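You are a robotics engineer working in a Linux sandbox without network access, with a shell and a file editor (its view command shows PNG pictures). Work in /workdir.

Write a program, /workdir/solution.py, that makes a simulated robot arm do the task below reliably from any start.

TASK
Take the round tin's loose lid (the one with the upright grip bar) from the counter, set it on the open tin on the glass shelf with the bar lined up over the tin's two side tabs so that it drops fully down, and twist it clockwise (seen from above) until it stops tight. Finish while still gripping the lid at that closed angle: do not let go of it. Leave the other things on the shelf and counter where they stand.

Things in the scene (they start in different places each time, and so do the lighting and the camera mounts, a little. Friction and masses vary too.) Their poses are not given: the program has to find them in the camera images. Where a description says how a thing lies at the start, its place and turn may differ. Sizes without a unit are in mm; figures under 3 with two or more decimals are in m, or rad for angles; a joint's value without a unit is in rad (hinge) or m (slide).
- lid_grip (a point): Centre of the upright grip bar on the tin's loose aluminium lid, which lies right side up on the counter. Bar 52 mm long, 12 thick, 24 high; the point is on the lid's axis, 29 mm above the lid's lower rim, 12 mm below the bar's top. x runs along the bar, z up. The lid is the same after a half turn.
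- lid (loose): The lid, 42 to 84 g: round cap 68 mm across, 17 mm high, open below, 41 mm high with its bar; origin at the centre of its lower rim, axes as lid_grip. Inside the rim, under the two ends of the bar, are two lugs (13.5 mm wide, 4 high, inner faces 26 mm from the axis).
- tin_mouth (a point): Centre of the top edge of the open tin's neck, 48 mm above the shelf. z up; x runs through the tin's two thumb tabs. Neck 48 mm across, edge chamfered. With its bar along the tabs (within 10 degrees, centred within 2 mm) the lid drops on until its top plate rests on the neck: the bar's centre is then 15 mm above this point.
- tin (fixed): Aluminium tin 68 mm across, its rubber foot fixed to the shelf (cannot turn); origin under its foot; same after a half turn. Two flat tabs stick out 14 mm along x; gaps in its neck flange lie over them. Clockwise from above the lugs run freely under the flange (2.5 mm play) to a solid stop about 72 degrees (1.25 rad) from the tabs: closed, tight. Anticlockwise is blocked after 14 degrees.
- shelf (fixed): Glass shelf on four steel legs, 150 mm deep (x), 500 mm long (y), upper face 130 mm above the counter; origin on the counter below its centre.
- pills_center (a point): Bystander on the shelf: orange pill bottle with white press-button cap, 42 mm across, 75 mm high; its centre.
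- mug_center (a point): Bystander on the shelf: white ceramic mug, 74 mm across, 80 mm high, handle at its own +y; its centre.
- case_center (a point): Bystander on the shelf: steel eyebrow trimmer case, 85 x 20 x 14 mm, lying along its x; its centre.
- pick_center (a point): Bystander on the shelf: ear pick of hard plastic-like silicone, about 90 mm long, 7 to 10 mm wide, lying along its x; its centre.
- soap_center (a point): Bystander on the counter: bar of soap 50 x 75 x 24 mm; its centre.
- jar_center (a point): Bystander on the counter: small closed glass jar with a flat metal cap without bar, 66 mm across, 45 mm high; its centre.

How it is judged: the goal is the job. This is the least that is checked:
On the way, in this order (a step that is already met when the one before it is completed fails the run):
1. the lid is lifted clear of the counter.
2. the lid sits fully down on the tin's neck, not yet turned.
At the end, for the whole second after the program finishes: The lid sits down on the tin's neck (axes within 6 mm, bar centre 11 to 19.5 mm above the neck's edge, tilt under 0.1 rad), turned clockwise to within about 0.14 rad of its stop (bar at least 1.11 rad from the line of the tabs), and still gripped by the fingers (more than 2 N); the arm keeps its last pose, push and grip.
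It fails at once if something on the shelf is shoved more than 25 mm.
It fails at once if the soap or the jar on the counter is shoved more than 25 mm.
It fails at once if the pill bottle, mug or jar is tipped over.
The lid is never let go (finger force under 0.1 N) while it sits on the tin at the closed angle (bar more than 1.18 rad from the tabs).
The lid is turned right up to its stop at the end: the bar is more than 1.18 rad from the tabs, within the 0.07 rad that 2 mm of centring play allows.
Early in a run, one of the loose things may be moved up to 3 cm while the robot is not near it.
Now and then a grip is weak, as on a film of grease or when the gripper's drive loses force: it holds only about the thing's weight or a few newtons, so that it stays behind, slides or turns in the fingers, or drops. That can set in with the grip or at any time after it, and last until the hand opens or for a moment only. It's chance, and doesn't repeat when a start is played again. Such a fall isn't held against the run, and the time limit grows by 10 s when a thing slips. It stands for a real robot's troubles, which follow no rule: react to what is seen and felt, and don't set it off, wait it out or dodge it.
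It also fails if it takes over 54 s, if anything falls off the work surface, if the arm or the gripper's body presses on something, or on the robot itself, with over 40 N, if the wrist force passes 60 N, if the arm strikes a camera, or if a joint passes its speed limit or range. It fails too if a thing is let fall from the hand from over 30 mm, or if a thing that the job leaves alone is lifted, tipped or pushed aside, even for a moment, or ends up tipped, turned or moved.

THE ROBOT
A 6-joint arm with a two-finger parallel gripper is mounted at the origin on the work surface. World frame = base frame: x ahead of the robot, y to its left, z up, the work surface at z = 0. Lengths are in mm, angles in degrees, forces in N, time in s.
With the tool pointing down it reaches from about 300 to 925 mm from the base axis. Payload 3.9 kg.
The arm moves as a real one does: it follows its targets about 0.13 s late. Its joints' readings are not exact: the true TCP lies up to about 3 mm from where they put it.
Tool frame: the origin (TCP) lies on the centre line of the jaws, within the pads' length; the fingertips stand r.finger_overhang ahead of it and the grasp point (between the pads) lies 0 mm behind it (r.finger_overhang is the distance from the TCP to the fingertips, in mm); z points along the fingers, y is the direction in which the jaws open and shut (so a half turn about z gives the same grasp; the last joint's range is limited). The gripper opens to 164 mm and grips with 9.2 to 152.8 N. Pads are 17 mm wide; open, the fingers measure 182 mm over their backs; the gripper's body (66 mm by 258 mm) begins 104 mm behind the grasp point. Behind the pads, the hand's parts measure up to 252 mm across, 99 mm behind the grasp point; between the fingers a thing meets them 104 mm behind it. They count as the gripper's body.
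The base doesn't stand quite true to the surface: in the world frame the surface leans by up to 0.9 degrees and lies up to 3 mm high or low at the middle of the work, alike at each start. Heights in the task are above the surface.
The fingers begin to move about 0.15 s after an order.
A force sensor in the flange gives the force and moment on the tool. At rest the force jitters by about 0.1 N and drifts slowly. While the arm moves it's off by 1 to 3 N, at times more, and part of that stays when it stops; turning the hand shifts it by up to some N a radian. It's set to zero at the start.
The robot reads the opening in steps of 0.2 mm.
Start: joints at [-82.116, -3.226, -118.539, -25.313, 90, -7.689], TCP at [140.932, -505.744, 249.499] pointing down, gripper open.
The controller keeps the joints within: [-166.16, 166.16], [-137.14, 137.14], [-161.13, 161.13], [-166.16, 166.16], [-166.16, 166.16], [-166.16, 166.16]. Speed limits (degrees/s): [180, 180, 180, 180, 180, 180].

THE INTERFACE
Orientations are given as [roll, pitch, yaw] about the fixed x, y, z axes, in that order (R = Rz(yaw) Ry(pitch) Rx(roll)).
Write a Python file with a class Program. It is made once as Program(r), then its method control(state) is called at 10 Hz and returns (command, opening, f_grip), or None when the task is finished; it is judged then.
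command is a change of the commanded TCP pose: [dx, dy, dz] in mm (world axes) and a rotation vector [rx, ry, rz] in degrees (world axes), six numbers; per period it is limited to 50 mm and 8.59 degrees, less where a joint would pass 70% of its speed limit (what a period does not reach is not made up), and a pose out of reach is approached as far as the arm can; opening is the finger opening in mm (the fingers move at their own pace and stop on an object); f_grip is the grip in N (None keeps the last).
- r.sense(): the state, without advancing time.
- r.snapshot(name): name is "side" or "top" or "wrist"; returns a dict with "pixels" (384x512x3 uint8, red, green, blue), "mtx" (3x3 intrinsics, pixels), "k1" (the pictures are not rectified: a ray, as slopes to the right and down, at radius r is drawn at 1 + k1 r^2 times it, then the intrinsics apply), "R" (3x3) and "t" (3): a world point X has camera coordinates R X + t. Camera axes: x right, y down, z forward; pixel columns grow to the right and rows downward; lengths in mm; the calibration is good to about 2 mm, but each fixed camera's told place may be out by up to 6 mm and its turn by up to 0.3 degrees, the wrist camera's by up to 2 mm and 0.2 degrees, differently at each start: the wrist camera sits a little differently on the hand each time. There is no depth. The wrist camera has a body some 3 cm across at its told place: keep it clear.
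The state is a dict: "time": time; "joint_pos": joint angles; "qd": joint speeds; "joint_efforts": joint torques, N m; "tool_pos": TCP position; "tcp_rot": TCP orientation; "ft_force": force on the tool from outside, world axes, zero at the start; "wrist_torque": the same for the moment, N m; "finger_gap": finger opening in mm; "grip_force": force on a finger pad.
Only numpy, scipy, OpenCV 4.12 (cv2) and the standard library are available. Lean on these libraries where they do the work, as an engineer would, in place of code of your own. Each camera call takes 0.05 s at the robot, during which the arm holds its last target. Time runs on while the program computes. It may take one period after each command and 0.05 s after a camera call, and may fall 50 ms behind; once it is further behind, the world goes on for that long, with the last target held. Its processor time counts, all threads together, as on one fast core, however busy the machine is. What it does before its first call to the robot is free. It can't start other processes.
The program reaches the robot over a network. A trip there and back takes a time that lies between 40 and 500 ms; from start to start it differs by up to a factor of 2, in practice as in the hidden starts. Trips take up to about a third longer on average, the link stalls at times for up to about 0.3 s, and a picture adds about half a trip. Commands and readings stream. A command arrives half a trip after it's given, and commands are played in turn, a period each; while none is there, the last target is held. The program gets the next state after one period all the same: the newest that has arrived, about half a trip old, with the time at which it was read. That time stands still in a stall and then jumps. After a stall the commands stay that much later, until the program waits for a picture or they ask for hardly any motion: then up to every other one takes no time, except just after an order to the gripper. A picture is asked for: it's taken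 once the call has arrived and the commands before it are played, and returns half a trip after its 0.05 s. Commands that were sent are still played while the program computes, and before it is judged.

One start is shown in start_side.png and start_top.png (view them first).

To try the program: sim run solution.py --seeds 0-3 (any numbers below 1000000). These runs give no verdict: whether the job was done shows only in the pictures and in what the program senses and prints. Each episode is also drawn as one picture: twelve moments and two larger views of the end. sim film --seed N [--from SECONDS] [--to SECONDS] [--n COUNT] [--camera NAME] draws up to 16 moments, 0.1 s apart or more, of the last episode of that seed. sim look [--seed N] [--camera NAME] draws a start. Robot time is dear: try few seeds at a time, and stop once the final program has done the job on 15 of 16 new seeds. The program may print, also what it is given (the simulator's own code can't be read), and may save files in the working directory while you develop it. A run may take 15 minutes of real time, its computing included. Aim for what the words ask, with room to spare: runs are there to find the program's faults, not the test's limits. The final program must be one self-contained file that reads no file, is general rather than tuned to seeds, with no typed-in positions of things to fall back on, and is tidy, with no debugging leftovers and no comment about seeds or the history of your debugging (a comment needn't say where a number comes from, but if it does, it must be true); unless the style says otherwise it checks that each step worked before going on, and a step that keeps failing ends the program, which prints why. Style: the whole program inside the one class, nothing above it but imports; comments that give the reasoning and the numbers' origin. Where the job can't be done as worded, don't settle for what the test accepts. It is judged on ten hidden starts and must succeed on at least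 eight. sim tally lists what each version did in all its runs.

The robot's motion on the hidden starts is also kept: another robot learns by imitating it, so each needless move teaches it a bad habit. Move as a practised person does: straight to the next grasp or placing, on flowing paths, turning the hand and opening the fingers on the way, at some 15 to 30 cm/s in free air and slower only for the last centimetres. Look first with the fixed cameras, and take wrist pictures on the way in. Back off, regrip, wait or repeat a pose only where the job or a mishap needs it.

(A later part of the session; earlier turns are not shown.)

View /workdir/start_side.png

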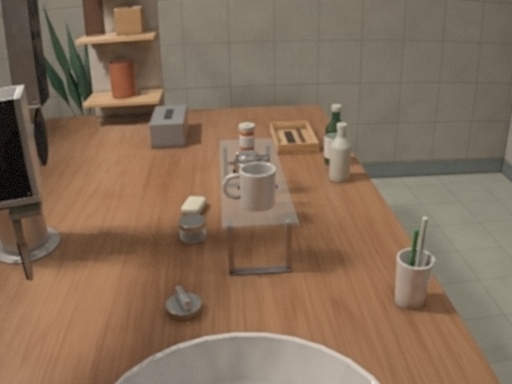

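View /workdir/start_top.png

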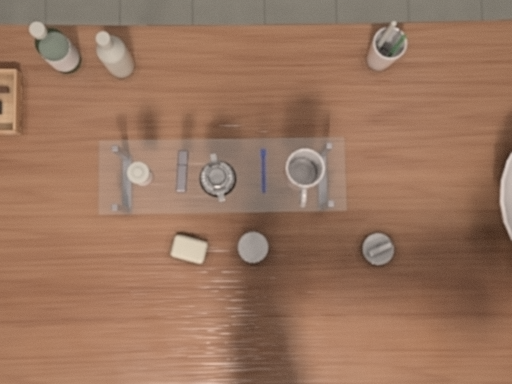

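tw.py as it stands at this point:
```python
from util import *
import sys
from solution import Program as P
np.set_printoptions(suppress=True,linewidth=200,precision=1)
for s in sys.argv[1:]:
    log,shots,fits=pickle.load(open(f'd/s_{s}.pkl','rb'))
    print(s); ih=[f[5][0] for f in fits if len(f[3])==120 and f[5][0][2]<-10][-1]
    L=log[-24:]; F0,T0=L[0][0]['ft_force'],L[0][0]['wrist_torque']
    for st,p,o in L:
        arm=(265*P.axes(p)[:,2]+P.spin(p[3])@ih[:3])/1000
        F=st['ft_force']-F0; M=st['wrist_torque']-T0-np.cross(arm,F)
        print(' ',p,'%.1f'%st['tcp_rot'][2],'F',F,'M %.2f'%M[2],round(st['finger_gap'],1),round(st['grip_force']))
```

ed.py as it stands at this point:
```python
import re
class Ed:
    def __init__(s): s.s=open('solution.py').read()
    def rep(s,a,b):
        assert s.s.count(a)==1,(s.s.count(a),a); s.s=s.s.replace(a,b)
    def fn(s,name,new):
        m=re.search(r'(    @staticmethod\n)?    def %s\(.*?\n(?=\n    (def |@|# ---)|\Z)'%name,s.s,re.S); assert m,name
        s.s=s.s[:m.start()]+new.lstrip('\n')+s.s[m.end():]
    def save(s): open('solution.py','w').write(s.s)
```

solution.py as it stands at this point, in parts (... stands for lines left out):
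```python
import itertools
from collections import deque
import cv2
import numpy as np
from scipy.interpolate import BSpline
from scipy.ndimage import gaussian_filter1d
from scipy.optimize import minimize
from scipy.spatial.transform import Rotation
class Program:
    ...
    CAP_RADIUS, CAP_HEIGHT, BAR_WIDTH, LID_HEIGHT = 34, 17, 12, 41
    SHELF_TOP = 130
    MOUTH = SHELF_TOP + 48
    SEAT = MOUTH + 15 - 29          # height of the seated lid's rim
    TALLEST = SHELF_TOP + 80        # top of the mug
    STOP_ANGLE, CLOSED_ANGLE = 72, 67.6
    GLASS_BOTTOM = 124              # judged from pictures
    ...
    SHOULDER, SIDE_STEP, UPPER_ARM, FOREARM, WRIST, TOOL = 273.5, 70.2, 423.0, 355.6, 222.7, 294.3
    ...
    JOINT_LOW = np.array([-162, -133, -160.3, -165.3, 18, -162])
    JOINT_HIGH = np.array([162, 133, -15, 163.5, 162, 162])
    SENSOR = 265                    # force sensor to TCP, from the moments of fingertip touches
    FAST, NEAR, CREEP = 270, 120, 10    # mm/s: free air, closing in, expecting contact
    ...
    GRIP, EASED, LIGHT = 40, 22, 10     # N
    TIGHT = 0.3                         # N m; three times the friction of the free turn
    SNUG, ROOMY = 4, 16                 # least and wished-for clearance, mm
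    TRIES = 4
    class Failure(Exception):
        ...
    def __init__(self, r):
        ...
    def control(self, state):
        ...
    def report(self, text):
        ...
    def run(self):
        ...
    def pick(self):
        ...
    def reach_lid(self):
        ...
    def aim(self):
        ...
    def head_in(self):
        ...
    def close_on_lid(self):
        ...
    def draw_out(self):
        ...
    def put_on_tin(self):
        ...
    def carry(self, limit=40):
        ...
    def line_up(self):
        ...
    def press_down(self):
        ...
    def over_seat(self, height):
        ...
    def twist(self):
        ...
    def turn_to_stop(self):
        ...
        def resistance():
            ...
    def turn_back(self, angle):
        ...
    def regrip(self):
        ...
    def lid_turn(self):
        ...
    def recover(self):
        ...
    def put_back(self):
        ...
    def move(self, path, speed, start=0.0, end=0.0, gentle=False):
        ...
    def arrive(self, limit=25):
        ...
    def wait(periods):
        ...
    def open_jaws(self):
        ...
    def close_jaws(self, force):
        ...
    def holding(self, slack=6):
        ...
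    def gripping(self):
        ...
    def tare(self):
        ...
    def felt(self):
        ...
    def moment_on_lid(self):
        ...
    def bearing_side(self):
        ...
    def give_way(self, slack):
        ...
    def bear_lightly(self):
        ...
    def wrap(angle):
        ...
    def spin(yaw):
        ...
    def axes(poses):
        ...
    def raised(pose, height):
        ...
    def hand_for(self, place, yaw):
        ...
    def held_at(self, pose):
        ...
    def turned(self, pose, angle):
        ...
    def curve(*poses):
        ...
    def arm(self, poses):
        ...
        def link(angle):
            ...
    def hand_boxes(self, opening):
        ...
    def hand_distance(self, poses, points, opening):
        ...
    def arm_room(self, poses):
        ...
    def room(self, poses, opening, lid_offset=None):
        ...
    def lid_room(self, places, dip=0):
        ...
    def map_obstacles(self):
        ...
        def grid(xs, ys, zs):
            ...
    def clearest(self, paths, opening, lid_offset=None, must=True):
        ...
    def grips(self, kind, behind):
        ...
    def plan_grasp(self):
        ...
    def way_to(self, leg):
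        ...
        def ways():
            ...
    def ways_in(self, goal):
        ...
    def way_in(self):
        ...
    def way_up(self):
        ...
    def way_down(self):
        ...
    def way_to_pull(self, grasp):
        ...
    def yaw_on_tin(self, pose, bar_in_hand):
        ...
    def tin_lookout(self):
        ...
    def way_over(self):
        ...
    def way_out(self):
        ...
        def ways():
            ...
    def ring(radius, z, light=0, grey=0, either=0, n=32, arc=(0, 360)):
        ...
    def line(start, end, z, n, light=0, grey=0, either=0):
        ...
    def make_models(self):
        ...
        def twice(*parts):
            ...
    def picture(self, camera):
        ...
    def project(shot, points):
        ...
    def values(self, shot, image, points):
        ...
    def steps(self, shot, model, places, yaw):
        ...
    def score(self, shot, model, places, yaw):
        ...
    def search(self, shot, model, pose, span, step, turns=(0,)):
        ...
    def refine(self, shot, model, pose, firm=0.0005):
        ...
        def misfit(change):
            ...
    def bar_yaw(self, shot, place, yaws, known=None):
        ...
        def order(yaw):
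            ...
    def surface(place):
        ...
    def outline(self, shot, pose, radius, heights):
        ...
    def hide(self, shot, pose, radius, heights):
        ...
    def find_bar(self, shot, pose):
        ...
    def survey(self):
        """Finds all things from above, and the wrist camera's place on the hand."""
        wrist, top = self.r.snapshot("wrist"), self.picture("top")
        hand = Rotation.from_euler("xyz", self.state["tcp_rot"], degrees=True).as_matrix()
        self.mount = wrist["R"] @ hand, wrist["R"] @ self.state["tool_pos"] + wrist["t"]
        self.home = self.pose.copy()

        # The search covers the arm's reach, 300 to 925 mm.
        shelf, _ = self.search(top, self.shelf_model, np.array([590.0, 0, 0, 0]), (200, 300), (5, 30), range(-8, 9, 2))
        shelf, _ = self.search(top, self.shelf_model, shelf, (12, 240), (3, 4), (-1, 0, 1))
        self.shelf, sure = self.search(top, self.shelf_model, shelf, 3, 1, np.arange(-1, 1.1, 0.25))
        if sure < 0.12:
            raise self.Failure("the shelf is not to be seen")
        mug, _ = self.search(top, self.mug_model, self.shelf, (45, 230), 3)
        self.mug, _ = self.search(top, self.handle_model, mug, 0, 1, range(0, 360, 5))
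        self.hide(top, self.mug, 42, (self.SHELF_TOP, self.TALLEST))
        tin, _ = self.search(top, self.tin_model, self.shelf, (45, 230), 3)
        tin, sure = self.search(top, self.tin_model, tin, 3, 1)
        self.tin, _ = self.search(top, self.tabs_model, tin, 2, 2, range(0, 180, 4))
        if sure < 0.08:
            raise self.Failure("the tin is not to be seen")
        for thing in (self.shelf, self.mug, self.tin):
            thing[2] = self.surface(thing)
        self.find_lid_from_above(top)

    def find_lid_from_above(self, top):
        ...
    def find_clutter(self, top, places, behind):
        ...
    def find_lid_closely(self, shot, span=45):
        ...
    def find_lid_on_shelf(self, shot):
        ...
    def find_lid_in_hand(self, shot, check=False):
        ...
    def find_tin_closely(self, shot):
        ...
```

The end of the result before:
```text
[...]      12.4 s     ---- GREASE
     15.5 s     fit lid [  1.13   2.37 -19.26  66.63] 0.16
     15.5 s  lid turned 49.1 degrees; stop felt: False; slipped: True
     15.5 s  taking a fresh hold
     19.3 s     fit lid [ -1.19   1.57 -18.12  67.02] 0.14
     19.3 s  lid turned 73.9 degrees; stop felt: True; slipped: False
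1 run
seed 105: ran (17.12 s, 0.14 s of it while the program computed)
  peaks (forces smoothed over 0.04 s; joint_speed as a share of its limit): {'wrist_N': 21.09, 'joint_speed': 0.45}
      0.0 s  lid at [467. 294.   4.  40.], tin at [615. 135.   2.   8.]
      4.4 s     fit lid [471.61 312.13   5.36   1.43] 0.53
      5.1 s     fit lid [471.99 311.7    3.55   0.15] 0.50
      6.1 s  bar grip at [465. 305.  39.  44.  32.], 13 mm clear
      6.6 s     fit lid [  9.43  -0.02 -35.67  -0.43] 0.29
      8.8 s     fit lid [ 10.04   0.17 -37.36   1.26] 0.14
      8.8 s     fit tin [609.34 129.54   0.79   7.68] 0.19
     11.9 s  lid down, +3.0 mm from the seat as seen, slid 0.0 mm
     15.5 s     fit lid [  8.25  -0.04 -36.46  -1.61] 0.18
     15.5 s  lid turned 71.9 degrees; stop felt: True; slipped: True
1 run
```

```bash
cd /workdir && python3 tw.py 105; tail -12 last.txt
```

```text
105
  [604.  137.4 200.9 -56.5  32. ] -34.1 F [0. 0. 0.] M 0.00 11.9 22
  [604.2 137.5 201.  -57.6  32. ] -41.1 F [ 1.6  0.5 -1. ] M -0.43 11.9 22
  [604.3 137.6 201.1 -58.4  32. ] -46.6 F [ 6.5  0.3 -3.9] M -0.75 11.9 22
  [604.4 137.7 201.2 -59.2  32. ] -51.6 F [ 7.4  0.7 -5.6] M -0.86 11.9 22
  [604.5 137.7 201.3 -60.   32. ] -54.6 F [ 8.9  0.2 -7.4] M -0.93 11.9 22
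  [604.6 137.8 201.4 -60.8  32. ] -56.5 F [ 9.6  0.5 -9. ] M -0.97 11.9 22
  [604.7 137.8 201.4 -61.6  32. ] -57.6 F [10.4  0.6 -9.9] M -1.05 11.9 22
  [604.8 137.9 201.5 -62.4  32. ] -58.6 F [ 11.1   0.5 -10.1] M -1.10 11.9 22
  [605.  138.  201.5 -63.2  32. ] -59.3 F [ 11.1  -0.1 -10.5] M -1.04 11.9 22
  [605.1 138.  201.6 -64.   32. ] -60.2 F [ 10.3   0.  -10.8] M -1.07 11.9 22
  [605.2 138.1 201.6 -64.8  32. ] -61.0 F [  8.2  -0.4 -10. ] M -0.99 11.9 22
  [605.3 138.1 201.7 -65.6  32. ] -61.8 F [  6.6  -0.6 -10.1] M -0.99 11.9 22
  [605.4 138.2 201.7 -66.4  32. ] -62.5 F [  5.2  -1.8 -10.6] M -0.93 11.9 22
  [605.6 138.3 201.8 -67.2  32. ] -63.3 F [  4.   -2.  -10.5] M -0.86 11.9 22
  [605.7 138.3 201.9 -68.   32. ] -64.1 F [  3.5  -2.  -10. ] M -0.74 11.9 22
  [605.8 138.3 201.9 -68.8  32. ] -64.9 F [  3.3  -2.  -10.2] M -0.71 11.9 23
  [605.9 138.4 202.  -69.6  32. ] -65.7 F [  3.5  -2.3 -10.5] M -0.69 12.2 23
  [606.1 138.4 202.  -70.4  32. ] -66.5 F [ 3.9 -2.  -9.9] M -0.75 12.2 23
  [606.2 138.5 202.1 -71.2  32. ] -67.2 F [  4.6  -1.7 -11. ] M -0.77 12.4 23
  [606.2 138.5 202.1 -71.2  32. ] -68.1 F [  4.1  -2.2 -10.2] M -0.70 12.6 24
  [606.2 138.5 202.1 -71.2  32. ] -68.9 F [ 4.5 -2.1 -9.9] M -0.72 12.8 24
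  [606.2 138.5 202.1 -71.2  32. ] -69.7 F [  4.4  -2.3 -10.1] M -0.67 13.0 24
  [606.2 138.5 202.1 -71.2  32. ] -70.4 F [  5.3  -0.6 -10.4] M -0.37 12.8 44
  [606.2 138.5 202.1 -71.2  32. ] -70.8 F [  5.   -1.4 -10.5] M -0.26 12.8 44
      5.1 s     bar 44.0
      5.1 s     shelf [615.  -26.    2.3   0. ]
      6.1 s  bar grip at [465. 305.  39.  44.  32.], 13 mm clear
      6.6 s     fit lid [  9.43  -0.02 -35.67  -0.43] 0.29
      8.8 s     fit lid [ 10.04   0.17 -37.36   1.26] 0.14
      8.8 s     fit tin [609.34 129.54   0.79   7.68] 0.19
     11.9 s  lid down, +3.0 mm from the seat as seen, slid 0.0 mm
     15.5 s     fit lid [  8.25  -0.04 -36.46  -1.61] 0.18
     15.5 s     bar 7.0
     15.5 s  lid turned 71.9 degrees; stop felt: True; slipped: True
seed 105 drawn, picture: /workdir/pics/film_35_105.png
1 run
```

```bash
cd /workdir && sed -n 1,440p solution.py; awk 'length>120{print FILENAME": "FNR": "length}' solution.py; python3 -m pyflakes solution.py 2>&1 | head
```

```text
import itertools
from collections import deque

import cv2
import numpy as np
from scipy.interpolate import BSpline
from scipy.ndimage import gaussian_filter1d
from scipy.optimize import minimize
from scipy.spatial.transform import Rotation


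class Program:
    """Takes the lid from the counter, seats it on the tin and twists it shut.

    A thing's pose is [x, y, z, yaw]. A hand pose is [x, y, z, yaw, tilt]: the jaw axis
    stays level, yaw is the heading of the camera side, and a positive tilt leans the hand
    back from that heading. Units are mm, degrees, N and s.

    The job is a generator that sleeps one control period at each yield. It fills a queue of
    hand poses which control() plays out, so the arm moves on while a picture is worked on.
    """

    # Sizes from the task. The tin's z is that of the shelf's origin, on the counter.
    CAP_RADIUS, CAP_HEIGHT, BAR_WIDTH, LID_HEIGHT = 34, 17, 12, 41
    SHELF_TOP = 130
    MOUTH = SHELF_TOP + 48
    SEAT = MOUTH + 15 - 29          # height of the seated lid's rim
    TALLEST = SHELF_TOP + 80        # top of the mug
    STOP_ANGLE, CLOSED_ANGLE = 72, 67.6
    GLASS_BOTTOM = 124              # judged from pictures

    # Link lengths, from a least-squares fit of TCP readings to joint readings.
    SHOULDER, SIDE_STEP, UPPER_ARM, FOREARM, WRIST, TOOL = 273.5, 70.2, 423.0, 355.6, 222.7, 294.3
    # The controller's joint ranges less 2 to 4 degrees; joint 5 is kept off its singularity.
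    JOINT_LOW = np.array([-162, -133, -160.3, -165.3, 18, -162])
    JOINT_HIGH = np.array([162, 133, -15, 163.5, 162, 162])

    SENSOR = 265                    # force sensor to TCP, from the moments of fingertip touches

    FAST, NEAR, CREEP = 270, 120, 10    # mm/s: free air, closing in, expecting contact
    # The arm gives only a millimetre to 10 to 45 N and reacts 0.35 s late, so the grip is
    # eased where the lid will bear: it then slides in the pads before the force gets high.
    GRIP, EASED, LIGHT = 40, 22, 10     # N
    TIGHT = 0.3                         # N m; three times the friction of the free turn
    SNUG, ROOMY = 4, 16                 # least and wished-for clearance, mm
    TRIES = 4

    class Failure(Exception):
        """A step keeps failing; the message says which."""

    def __init__(self, r):
        self.r = r
        self.overhang = r.finger_overhang
        self.state = self.pose = self.job = self.grasp = self.lookout = None
        self.round_cap = False          # the open jaws stand round the cap, on the counter
        self.level = 0                  # height of what the lid lies on: counter, glass or tin
        self.decoys = []                # where the jar and the soap are
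        self.queue = deque()
        self.opening, self.force = 164.0, self.GRIP
        self.make_models()

    def control(self, state):
        self.state = state
        if self.job is None:
            self.pose = np.r_[state["tool_pos"], state["tcp_rot"][2], 0.0]
            self.job = self.run()
        try:
            next(self.job)
        except StopIteration:
            return None
        except self.Failure as why:
            self.report(f"giving up: {why}")
            return None
        old = self.pose
        self.pose = self.queue.popleft() if self.queue else old
        turn = Rotation.from_matrix(self.axes(self.pose) @ self.axes(old).T)
        return np.r_[self.pose[:3] - old[:3], turn.as_rotvec(degrees=True)], self.opening, self.force

    def report(self, text):
        print(f"{self.state['time']:5.1f} s  {text}")

    # ------------------------------------------------------------------ the job

    def run(self):
        self.survey()
        for _ in range(self.TRIES):
            if (yield from self.pick()) and (yield from self.put_on_tin()):
                yield from self.twist()
                return
            yield from self.recover()
        raise self.Failure("the lid could not be brought onto the tin")

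    def pick(self):
        """Grips the lid, first drawing it out if it lies too far under the shelf."""
        for _ in range(self.TRIES):
            self.plan_grasp()
            if not ((yield from self.reach_lid()) and (yield from self.close_on_lid())):
                return False
            if self.grasp["kind"] != "edge":
                return self.find_lid_in_hand(self.picture("wrist"))
            if not (yield from self.draw_out()):
                return False
        raise self.Failure("the lid does not come out from under the shelf")

    def reach_lid(self):
        """Brings the open jaws to the lid, aiming anew from wrist pictures on the way."""
        if not self.round_cap:
            # If the hand is to come from behind the shelf, it first looks from in front.
            lookout = np.array([max(self.lid[0] - 125, 360), self.lid[1], 260, self.grasp["pose"][3], 0])
            self.move(self.way_to(lookout[None] if self.grasp["behind"] else self.grasp["path"]), self.FAST, end=0.35)
            yield from self.arrive()
            # A first picture makes sure of the room by the shelf. The second comes late,
            # when nobody will move the lid any more.
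            if (self.grasp["room"] < 30 or self.grasp["behind"]) and not (yield from self.aim()):
                return False
        yield from self.head_in()
        if not self.round_cap:
            while self.queue and self.pose[2] > self.grasp["pose"][2] + 68:
                yield
            # From behind, the view is so flat that the lid may be hidden.
            if not (yield from self.aim()) and not self.grasp["behind"]:
                return False
            yield from self.head_in()
        self.round_cap = False
        if not (yield from self.arrive(limit=12)):
            self.report("touched something on the way to the lid")
            return False
        return True

    def aim(self):
        """Takes a wrist picture and plans the grip anew, while the hand goes slowly on."""
        shot = self.picture("wrist")
        way = self.way_in()
        if way is not None:
            self.move(way, self.NEAR / 2, start=1, gentle=True)
        yield
        if not self.find_lid_closely(shot):
            self.report("the lid is not where it was seen")
            return False
        yield
        self.plan_grasp()
        return True

    def head_in(self):
        """Queues the last leg to the lid, going round to its start first if need be."""
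        way = self.way_in()
        if way is None:
            self.round_cap, way = False, self.grasp["path"]
            self.move(self.way_to(way), self.FAST, start=0.2 * bool(self.queue), end=0.3)
            yield from self.arrive()
        self.move(way, self.NEAR, start=0 if self.round_cap else 0.7, gentle=True)

    def close_on_lid(self):
        """True if the jaws stop at the width expected."""
        grasp = self.grasp
        self.report(f"{grasp['kind']} grip at {grasp['pose'].round()}, {grasp['room']:.0f} mm clear")
        force = self.EASED if grasp["kind"] == "edge" else self.GRIP
        yield from self.close_jaws(force)
        if self.holding() and not self.gripping():
            self.report("the grip is weak: taking a fresh hold")
            yield from self.open_jaws()
            yield from self.close_jaws(force)
        if not self.holding():
            self.report(f"missed the lid: jaws at {self.state['finger_gap']:.1f} mm")
            return False
        # The jaws have centred the lid between them, and squared the bar if they hold that.
        x, _, z = (self.lid[:3] - self.pose[:3]) @ self.spin(self.pose[3])
        self.in_hand = np.array([x, 0, z, 0 if grasp["kind"] == "bar" else self.wrap(self.lid[3] - self.pose[3])])
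        return True

    def draw_out(self):
        """Slides the pinched lid to where it can be gripped properly, and lets go."""
        self.move(self.grasp["pull"], self.NEAR)
        yield from self.arrive(limit=15)
        yield from self.wait(1)
        if self.holding():
            self.lid[:2] += self.pose[:2] - self.grasp["pose"][:2]
        yield from self.open_jaws()
        self.round_cap = True
        return self.find_lid_closely(self.picture("wrist"))

    def put_on_tin(self):
        """True once the lid is fully down on the neck. One that fell there may be already."""
        self.lookout = self.tin_lookout()
        if self.level == self.SEAT and (yield from self.press_down()):
            return True
        self.force = self.GRIP
        self.move(self.way_over() if self.level else self.way_out(), self.FAST, end=0.2)
        for _ in range(self.TRIES):
            if not ((yield from self.carry()) and (yield from self.line_up())):
                self.report("the lid has slipped in the fingers")
                return False
            if (yield from self.press_down()):
                return True
            self.force = self.GRIP
            self.move(self.way_over(), self.NEAR)
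        raise self.Failure("the lid does not drop onto the neck")

    def carry(self, limit=40):
        """Waits for the queue to run out, or a touch to stop the arm. False if the lid is lost."""
        for _ in self.arrive(limit):
            if not self.holding():
                return False
            yield
        return True

    def line_up(self):
        """Sees the held lid and the tin in one picture, and brings the one just over the other."""
        yield
        shot = self.picture("wrist")
        self.move(self.way_down(), self.NEAR / 2, start=0.5)
        yield
        if not (self.holding() and self.find_lid_in_hand(shot, check=True)):
            return False
        self.find_tin_closely(shot)
        yield
        self.move(self.way_down(), self.NEAR, start=0.5, end=0.3, gentle=True)
        return (yield from self.carry(limit=15))

    def press_down(self):
        """Creeps down until the lid bears. The height of the first touch tells the seat from the
        flange, 11 mm higher; from there the lid is slid towards the side that bears until it
        drops. The grip is firm past the flange, where a lid that tips would hide the touch, and
        light at the seat, so that it levels itself. True if it is fully down."""
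        touch, slid, regrips = None, 0, 0
        yield
        self.tare()
        while slid < 6 and regrips < 3 and self.holding():
            push, height = self.felt()[2], self.state["tool_pos"][2]
            if push > (4 if touch is None else 2.5):
                if touch is None:
                    touch = height
                    if self.over_seat(touch) > 4.5:     # a lid that has sunk in the pads also bears early
                        self.find_lid_in_hand(self.picture("wrist"), check=True)
                on_neck = np.linalg.norm(self.felt()[:2]) > 10 and self.over_seat(height) < 4.5
                if self.over_seat(touch) < 6 or on_neck:
                    self.report(f"lid down, {self.over_seat(height):+.1f} mm from the seat as seen, slid {slid:.1f} mm")
                    self.queue.append(self.raised(self.pose, 1.5))      # half of the overshoot
                    yield
                    return True
                slide = np.r_[0.4 * self.bearing_side(), 0.3 * (push > 15), 0, 0]
                self.queue.append(self.pose + slide + self.give_way(12))
                slid += 0.4
            elif self.over_seat(self.pose[2]) < -6:
                self.report("the pads slide down the resting lid")
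                yield from self.regrip()
                regrips += 1
            else:
                touch, self.force = None, self.LIGHT if self.over_seat(self.pose[2]) < 6 else self.GRIP
                self.queue.append(self.raised(self.pose, -self.CREEP / 10) + self.give_way(4))
            yield
        self.report("the lid did not come to rest on the neck")
        return False

    def over_seat(self, height):
        """How far the held lid is above its seat when the TCP is at this height."""
        return height + self.in_hand[2] - self.tin[2] - self.SEAT

    def twist(self):
        """Turns the lid to its stop, and checks by feel and by sight that it is there."""
        for _ in range(self.TRIES):
            tight = yield from self.turn_to_stop()
            hand_turn = self.lid_turn()
            if not (self.find_lid_in_hand(self.picture("wrist"), check=True) and self.holding(15)):
                raise self.Failure("lost hold of the lid on the tin")
            turn = self.lid_turn()
            slipped = hand_turn - turn > 4
            self.report(f"lid turned {turn:.1f} degrees; stop felt: {tight}; slipped: {slipped}")
            # A weak grip can't press on the stop, but then the hand has turned on and the lid has not.
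            if turn > self.STOP_ANGLE - 2.5 and (tight or slipped) and self.state["grip_force"] > 3:
                return
            if (slipped and not tight) or not self.gripping():
                yield from self.regrip()
            elif (tight and turn < self.STOP_ANGLE - 12) or turn > self.STOP_ANGLE + 6:
                # An early jam, or no stop at all: a lug is not under the flange. Let go over
                # the gaps, the lid can settle.
                yield from self.turn_back(0)
                yield from self.regrip()
                if not (yield from self.press_down()):
                    break
        raise self.Failure("the lid does not turn to its stop")

    def turn_to_stop(self):
        """Turns briskly, the last 5 degrees slowly. True if it ends against a resistance. One
        lug may touch 4 degrees early, so a touch ends the turn only past the stop's angle."""
        step, free = 0, self.moment_on_lid()[2]

        def resistance():
            # The bar prises the jaws apart before the moment gets large: half a millimetre is tight.
            prised = self.state["finger_gap"] - self.grasp["width"]
            return max(self.moment_on_lid()[2] - free, 2 * self.TIGHT * prised)

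        # A grip that fails late is turned on with, as the lid may not be let go there.
        while self.lid_turn() < self.STOP_ANGLE + 10 and (self.gripping() or self.lid_turn() > self.CLOSED_ANGLE - 10):
            # The sensor's zero wanders as the hand turns, so it is followed up to near the stop.
            if self.lid_turn() < self.STOP_ANGLE - 4:
                free += 0.3 * (self.moment_on_lid()[2] - free)
            if resistance() > (self.TIGHT if self.lid_turn() > self.STOP_ANGLE + 1 else 4 * self.TIGHT):
                break
            step = min(step + 1.5, 6.5, max(0.8, (self.STOP_ANGLE - 5 - self.lid_turn()) / 2.5))
            self.queue.append(self.turned(self.pose, -step) + self.give_way(8) + self.bear_lightly())
            yield
            self.force = self.EASED
        yield
        self.force = self.GRIP
        yield from self.wait(3)
        return self.gripping() and resistance() > self.TIGHT / 2

    def turn_back(self, angle):
        """Turns the lid back until it is no more than angle from the tabs."""
        if self.lid_turn() > angle:
            turns = np.linspace(0, self.lid_turn() - angle, 12)
            self.move(np.array([self.turned(self.pose, turn) for turn in turns]), self.NEAR)
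            yield from self.arrive()

    def regrip(self):
        """Takes a fresh hold of the seated lid. It must not be let go at the closed angle, so
        it is first turned back from there, and seen to have followed."""
        self.report("taking a fresh hold")
        if self.lid_turn() > self.CLOSED_ANGLE - 10:
            yield from self.turn_back(self.CLOSED_ANGLE - 30)
            if not self.find_lid_in_hand(self.picture("wrist"), check=True) or self.lid_turn() > self.CLOSED_ANGLE - 4:
                return
        yield from self.open_jaws()
        place, bar = self.held_at(self.pose), self.pose[3] + self.in_hand[3]
        place[2] = max(place[2], self.tin[2] + self.SEAT)
        self.in_hand = self.first_hold.copy()
        self.move(self.curve(self.pose, self.hand_for(place, bar - self.in_hand[3])), self.NEAR)
        yield from self.arrive()
        yield from self.close_jaws(self.GRIP)

    def lid_turn(self):
        """How far the bar is turned clockwise from the tabs, from -45 to 135 degrees."""
        return self.wrap(self.tin[3] - self.pose[3] - self.in_hand[3] - 45) + 45

    def recover(self):
        """Gets the hand empty and clear, and finds the lid again: with the wrist camera if it was
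        lost near the tin or near where it lay, else from above with the arm out of the way."""
        self.queue.clear()
        if self.holding() and self.pose[2] > self.grasp["pose"][2] + 20:
            yield from self.put_back()
        lost, leg = self.state["tool_pos"], self.grasp["path"]
        yield from self.open_jaws()
        self.round_cap = found = False
        if self.lookout is not None and lost[2] > self.MOUTH and np.linalg.norm((lost - self.tin[:3])[:2]) < 130:
            self.move(self.way_over(), self.NEAR)
            yield from self.arrive()
            found = self.find_lid_on_shelf(self.picture("wrist"))
        elif self.pose[2] < leg[0, 2] or np.linalg.norm((lost - self.lid[:3])[:2]) < 100:
            self.move(self.way_up() if self.pose[2] < leg[0, 2] else self.way_to(leg[:1]), self.NEAR)
            yield from self.arrive()
            found = self.find_lid_closely(self.picture("wrist"), span=75)
        if not found:
            self.move(self.way_to(self.home[None]), self.FAST)
            yield from self.arrive()
            yield from self.wait(2)
            self.find_lid_from_above(self.picture("top"))

    def put_back(self):
        """Stands a lid that has shifted in the fingers on the counter where it came from."""
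        leg = self.grasp["path"]
        self.move(self.way_to(leg), self.FAST, end=0.3)
        yield from self.arrive()
        self.force = self.LIGHT
        self.move(leg, self.NEAR / 2, start=1, gentle=True)
        yield from self.arrive(limit=20)

    # ------------------------------------------------------------------ moving and feeling

    def move(self, path, speed, start=0.0, end=0.0, gentle=False):
        """Queues a path. start and end are the shares of full speed at its two ends."""
        steps = np.diff(path, axis=0)
        length = np.linalg.norm(steps[:, :3], axis=1)
        if gentle:
            speed = np.minimum(speed, 35 + 3 * np.cumsum(length[::-1])[::-1])
        # Turns stay under the 86 deg/s and joints under the 126 deg/s at which the
        # controller would cut a command short.
        least = np.max([length / speed, np.linalg.norm(steps[:, 3:], axis=1) / 75,
                        np.abs(np.diff(self.arm(path)[0], axis=0)).max(1) / 100], axis=0) + 1e-6
        done = np.cumsum(least) - least / 2
        ramp = 0.4                  # s from rest to full speed
        share = np.sqrt(np.minimum(start ** 2 + 2 * done / ramp, end ** 2 + 2 * (least.sum() - done) / ramp))
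        times = np.r_[0, np.cumsum(least / np.minimum(share, 1))]
        ticks = np.linspace(0, times[-1], int(np.ceil(times[-1] * 10)) + 1)[1:]
        self.queue = deque(np.column_stack([np.interp(ticks, times, column) for column in path.T]))

    def arrive(self, limit=25):
        """Waits for the queue to run out. False if a force over limit stopped the arm."""
        self.tare()
        while self.queue:
            if np.linalg.norm(self.felt()) > limit:
                self.queue = deque([np.r_[self.state["tool_pos"], self.pose[3:]]])
                yield
                return False
            yield
        return True

    @staticmethod
    def wait(periods):
        for _ in range(periods):
            yield

    def open_jaws(self):
        self.opening = self.grasp["opening"]
        yield from self.wait(4)

    def close_jaws(self, force):
        """Returns when the pads press, or the jaws have stood still for three readings."""
        self.opening, self.force = 0.0, force
        yield from self.wait(3)
        gaps = {}
        for _ in range(15):
            gaps[self.state["time"]] = gap = self.state["finger_gap"]
            if self.state["grip_force"] > 0.7 * self.LIGHT or sum(abs(g - gap) < 0.5 for g in gaps.values()) > 2:
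                return
            yield

    def holding(self, slack=6):
        """Whether the jaws stand at the lid's width, which for a pinch is a chord of the cap."""
        return abs(self.state["finger_gap"] - self.grasp["width"]) < (12 if self.grasp["kind"] == "edge" else slack)

    def gripping(self):
        return self.holding() and self.state["grip_force"] > 0.7 * self.LIGHT

    def tare(self):
        self.rest, self.rest_moment = self.state["ft_force"].copy(), self.state["wrist_torque"].copy()

    def felt(self):
        return self.state["ft_force"] - self.rest

    def moment_on_lid(self):
        """The moment about the held lid's centre, which a tilted hand has far to one side of the sensor."""
        arm = self.SENSOR * self.axes(self.pose)[:, 2] + self.held_at(self.pose) - self.pose[:3]
        return self.state["wrist_torque"] - self.rest_moment - np.cross(arm / 1000, self.felt())

    def bearing_side(self):
        """The direction, from the lid's axis, in which it is being pushed up."""
        mx, my, _ = self.moment_on_lid()
        return np.array([-my, mx]) / max(np.hypot(mx, my), 0.05)
```

```bash
cd /workdir && cat > e4.py <<'E'
from ed import Ed
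e=Ed()
e.rep("# The controller's joint ranges less 2 to 4 degrees; joint 5 is kept off its singularity.","# The controller's joint ranges less 1 to 4 degrees; joints 3 and 5 are kept off their singularities.")
e.rep('''    # The arm gives only a millimetre to 10 to 45 N and reacts 0.35 s late, so the grip is
    # eased where the lid will bear: it then slides in the pads before the force gets high.
''','''    # Contacts measure 5 to 45 N/mm and are felt 0.35 s late, so the grip is eased where
    # the lid will bear: it then slides in the pads before the force gets high.
''')
e.rep("# N m; three times the friction of the free turn","# N m; the free turn takes 0.1 or less")
e.rep("    STOP_ANGLE, CLOSED_ANGLE = 72, 67.6\n","    STOP_ANGLE, CLOSED_ANGLE = 72, 67.6     # 1.25 and 1.18 rad\n")
e.rep('''        self.state = self.pose = self.job = self.grasp = self.lookout = None
        self.round_cap = False          # the open jaws stand round the cap, on the counter
        self.level = 0                  # height of what the lid lies on: counter, glass or tin
        self.decoys = []                # where the jar and the soap are
''','''        self.state = self.job = None
        self.pose = self.home = self.lookout = None     # hand poses: commanded, at the start, by the tin
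        self.lid = self.tin = self.shelf = self.mug = None
        self.clutter = self.obstacles = None            # points to keep off
        self.decoys = []                                # places of discs that are not the lid
        self.level = 0                                  # what the lid lies on: counter, SHELF_TOP or SEAT
        self.grasp = None                               # the planned grip
        self.in_hand = self.first_hold = None           # the lid's pose from the TCP: now, and when gripped
        self.round_cap = False                          # the open jaws stand round the cap, on the counter
        self.rest = self.rest_moment = None             # the force sensor's zero
        self.mount = None                               # the wrist camera's R and t on the hand
''')
e.rep("        # A grip that fails late is turned on with, as the lid may not be let go there.\n","        # If the grip weakens near the stop the hand turns on, as the lid may not be let go there.\n")
e.rep("        # The search covers the arm's reach, 300 to 925 mm.\n","        # The shelf is sought all over the counter that the arm reaches in front of it.\n")
e.rep('"""Stands a lid that has shifted in the fingers on the counter where it came from."""','"""Stands a lid that has shifted in the fingers back where it came from."""')
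e.save()
E
python3 e4.py; awk 'length>120{print FILENAME": "FNR": "length}' solution.py; sim run solution.py --seeds 200-203
```

```text
seed 200: ran (35.0 s, 0.4 s of it while the program computed)
  peaks (forces smoothed over 0.04 s; joint_speed as a share of its limit): {'wrist_N': 15.68, 'joint_speed': 0.52}
  printed:
      0.0 s  lid at [ 563. -104.    3.  132.], tin at [606. 192.   2. 154.]
      5.1 s  edge grip at [541. -68.  22.  -2.  30.], 11 mm clear
     14.3 s  edge grip at [626. -67.  22.  -2. -52.], 16 mm clear
     17.9 s  cap grip at [718. -68.  17.  -2.  -8.], 21 mm clear
     24.6 s  lid down, -1.1 mm from the seat as seen, slid 0.0 mm
     28.6 s  lid turned 66.1 degrees; stop felt: False; slipped: True
     28.6 s  taking a fresh hold
     33.4 s  lid turned 73.1 degrees; stop felt: True; slipped: False
seed 201: ran (15.33 s, 0.19 s of it while the program computed)
  peaks (forces smoothed over 0.04 s; joint_speed as a share of its limit): {'wrist_N': 21.32, 'joint_speed': 0.54}
  printed:
      0.0 s  lid at [ 468. -123.    4.  100.], tin at [555. -46.   3.   8.]
      4.6 s  cap grip at [ 465. -126.   22.    0.   20.], 18 mm clear
     10.9 s  lid down, +0.9 mm from the seat as seen, slid 0.0 mm
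     13.8 s  lid turned 73.3 degrees; stop felt: True; slipped: False
seed 202: ran (14.99 s, 0.18 s of it while the program computed)
  peaks (forces smoothed over 0.04 s; joint_speed as a share of its limit): {'wrist_N': 16.1, 'joint_speed': 0.38}
  printed:
      0.0 s  lid at [ 468. -231.    5.  168.], tin at [ 674. -234.    2.   61.]
      4.1 s  bar grip at [ 467. -227.   38.  -14.    0.], 60 mm clear
     10.3 s  lid down, -4.4 mm from the seat as seen, slid 0.0 mm
     13.5 s  lid turned 75.7 degrees; stop felt: True; slipped: False
seed 203: ran (16.08 s, 0.16 s of it while the program computed)
  peaks (forces smoothed over 0.04 s; joint_speed as a share of its limit): {'wrist_N': 17.55, 'joint_speed': 0.42}
  printed:
      0.0 s  lid at [470. -76.   4. 116.], tin at [655.  32.   2. 166.]
      5.6 s  cap grip at [496. -81.  21. -42.  27.], 18 mm clear
     11.6 s  lid down, -0.3 mm from the seat as seen, slid 0.0 mm
     14.5 s  lid turned 73.3 degrees; stop felt: True; slipped: False
seed 200 drawn, picture: /workdir/pics/film_39_200.png
seed 201 drawn, picture: /workdir/pics/film_39_201.png
seed 202 drawn, picture: /workdir/pics/film_39_202.png
seed 203 drawn, picture: /workdir/pics/film_39_203.png
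4 run
```

View /workdir/pics/film_39_200.png

View /workdir/pics/film_39_202.png

```bash
cd /workdir && sim tally | tail -4; sim film --seed 200 --from 4 --to 19 --n 16 --camera top
```

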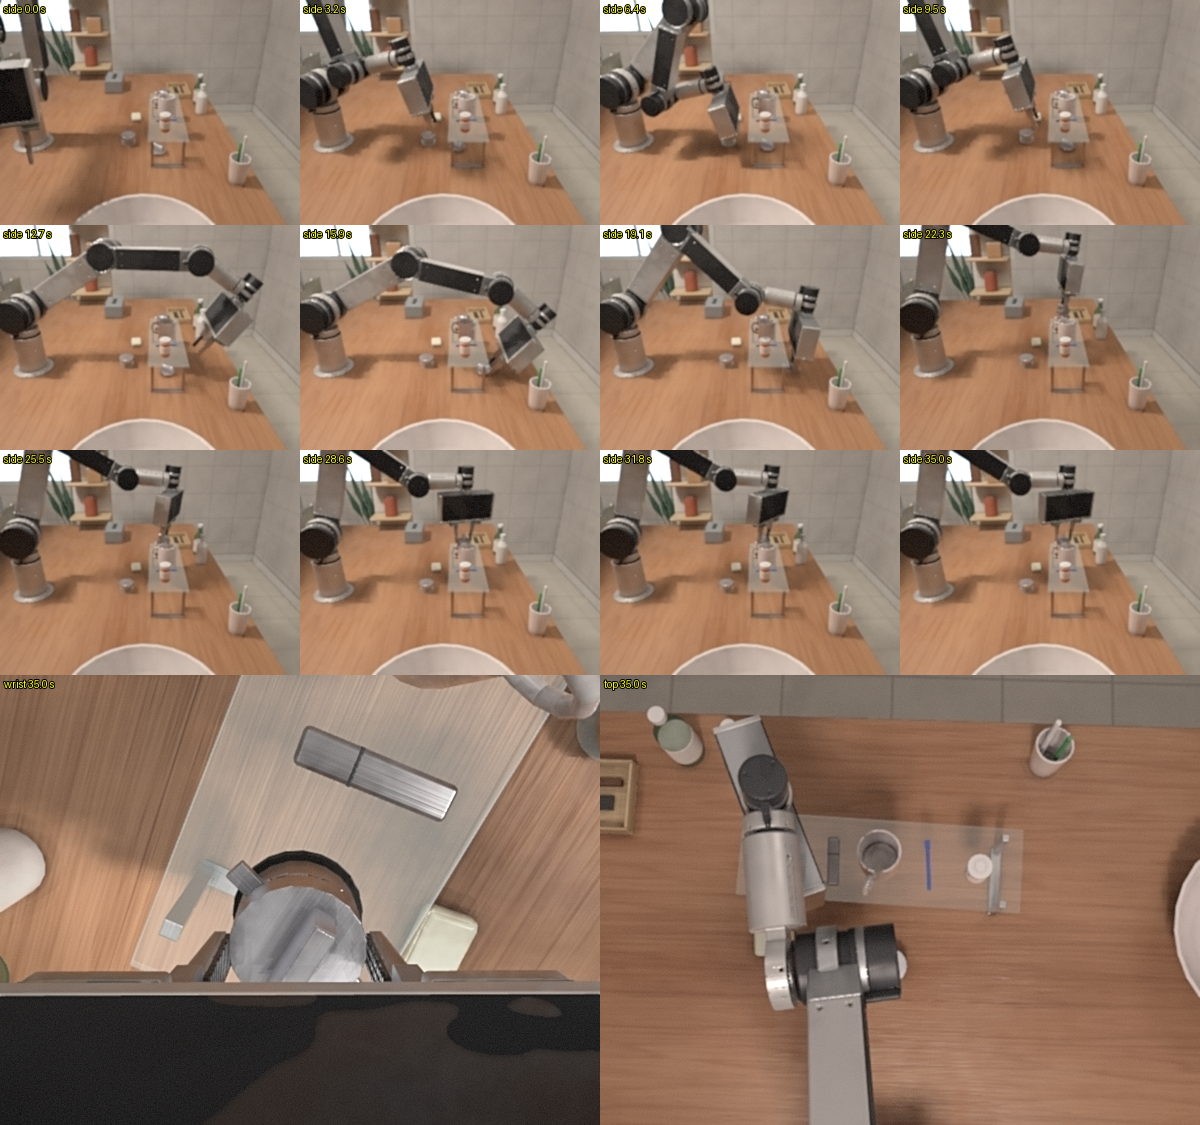

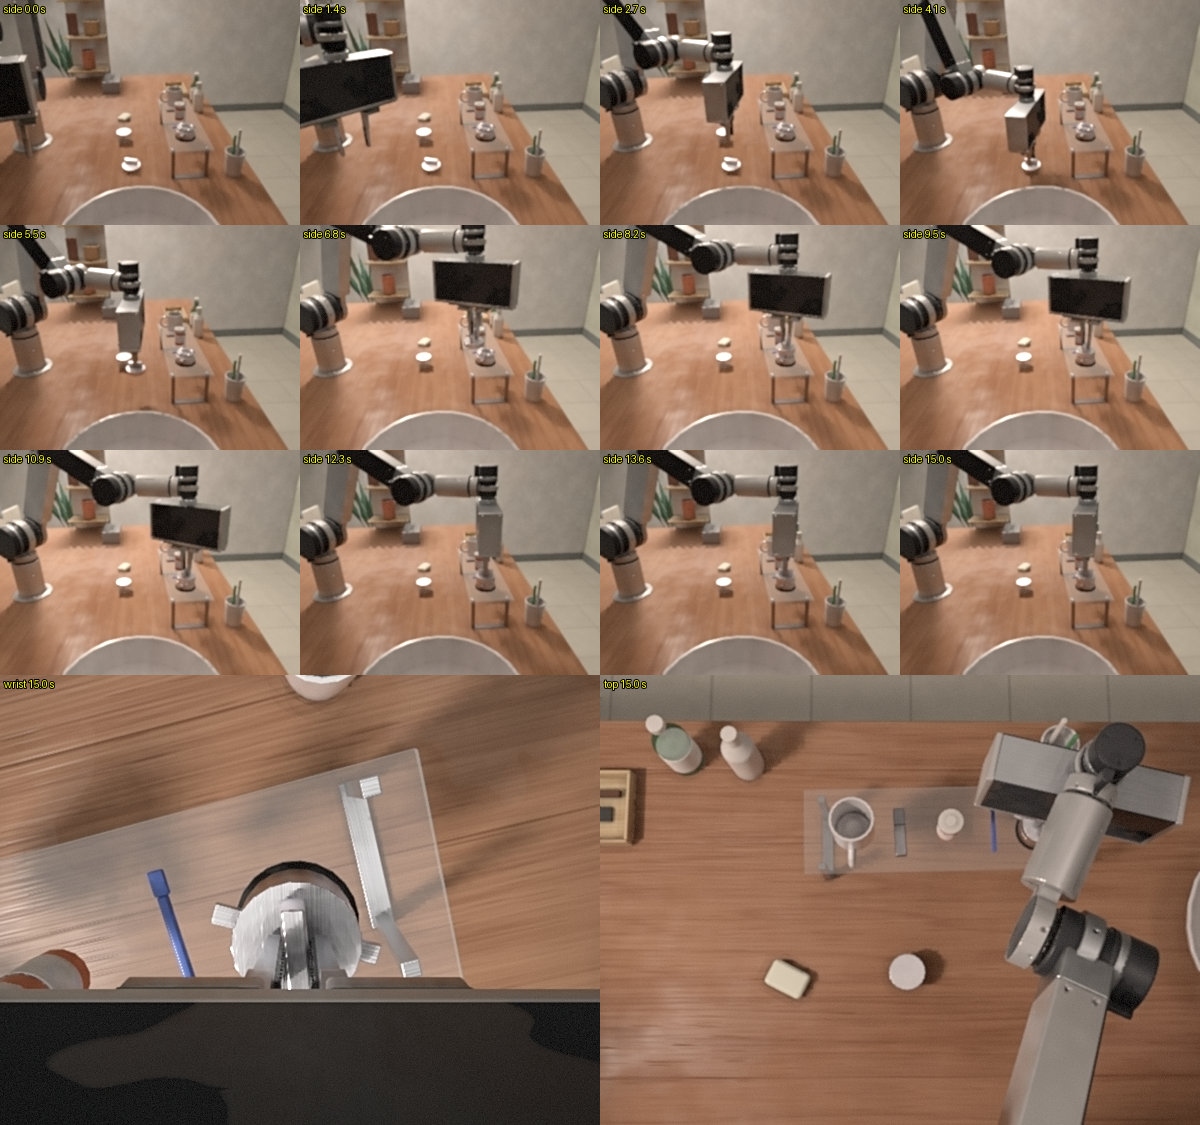

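```text
version 16, dev.py: 1 runs, on seeds 106; peak wrist force 21 N, highest fall 0 mm, largest shift of a thing to be left alone 0 mm
version 17, dev.py: 1 runs, on seeds 101; peak wrist force 21 N, highest fall 0 mm, largest shift of a thing to be left alone 0 mm
version 18, dev.py: 1 runs, on seeds 105; peak wrist force 21 N, highest fall 0 mm, largest shift of a thing to be left alone 0 mm
version 19, solution.py as it stands: 4 runs, on seeds 200-203; peak wrist force 21 N, highest fall 0 mm, largest shift of a thing to be left alone 25 mm
picture: /workdir/pics/part_5_200.png
```

View /workdir/pics/part_5_200.png

View /workdir/pics/film_39_203.png

View /workdir/pics/film_39_201.png

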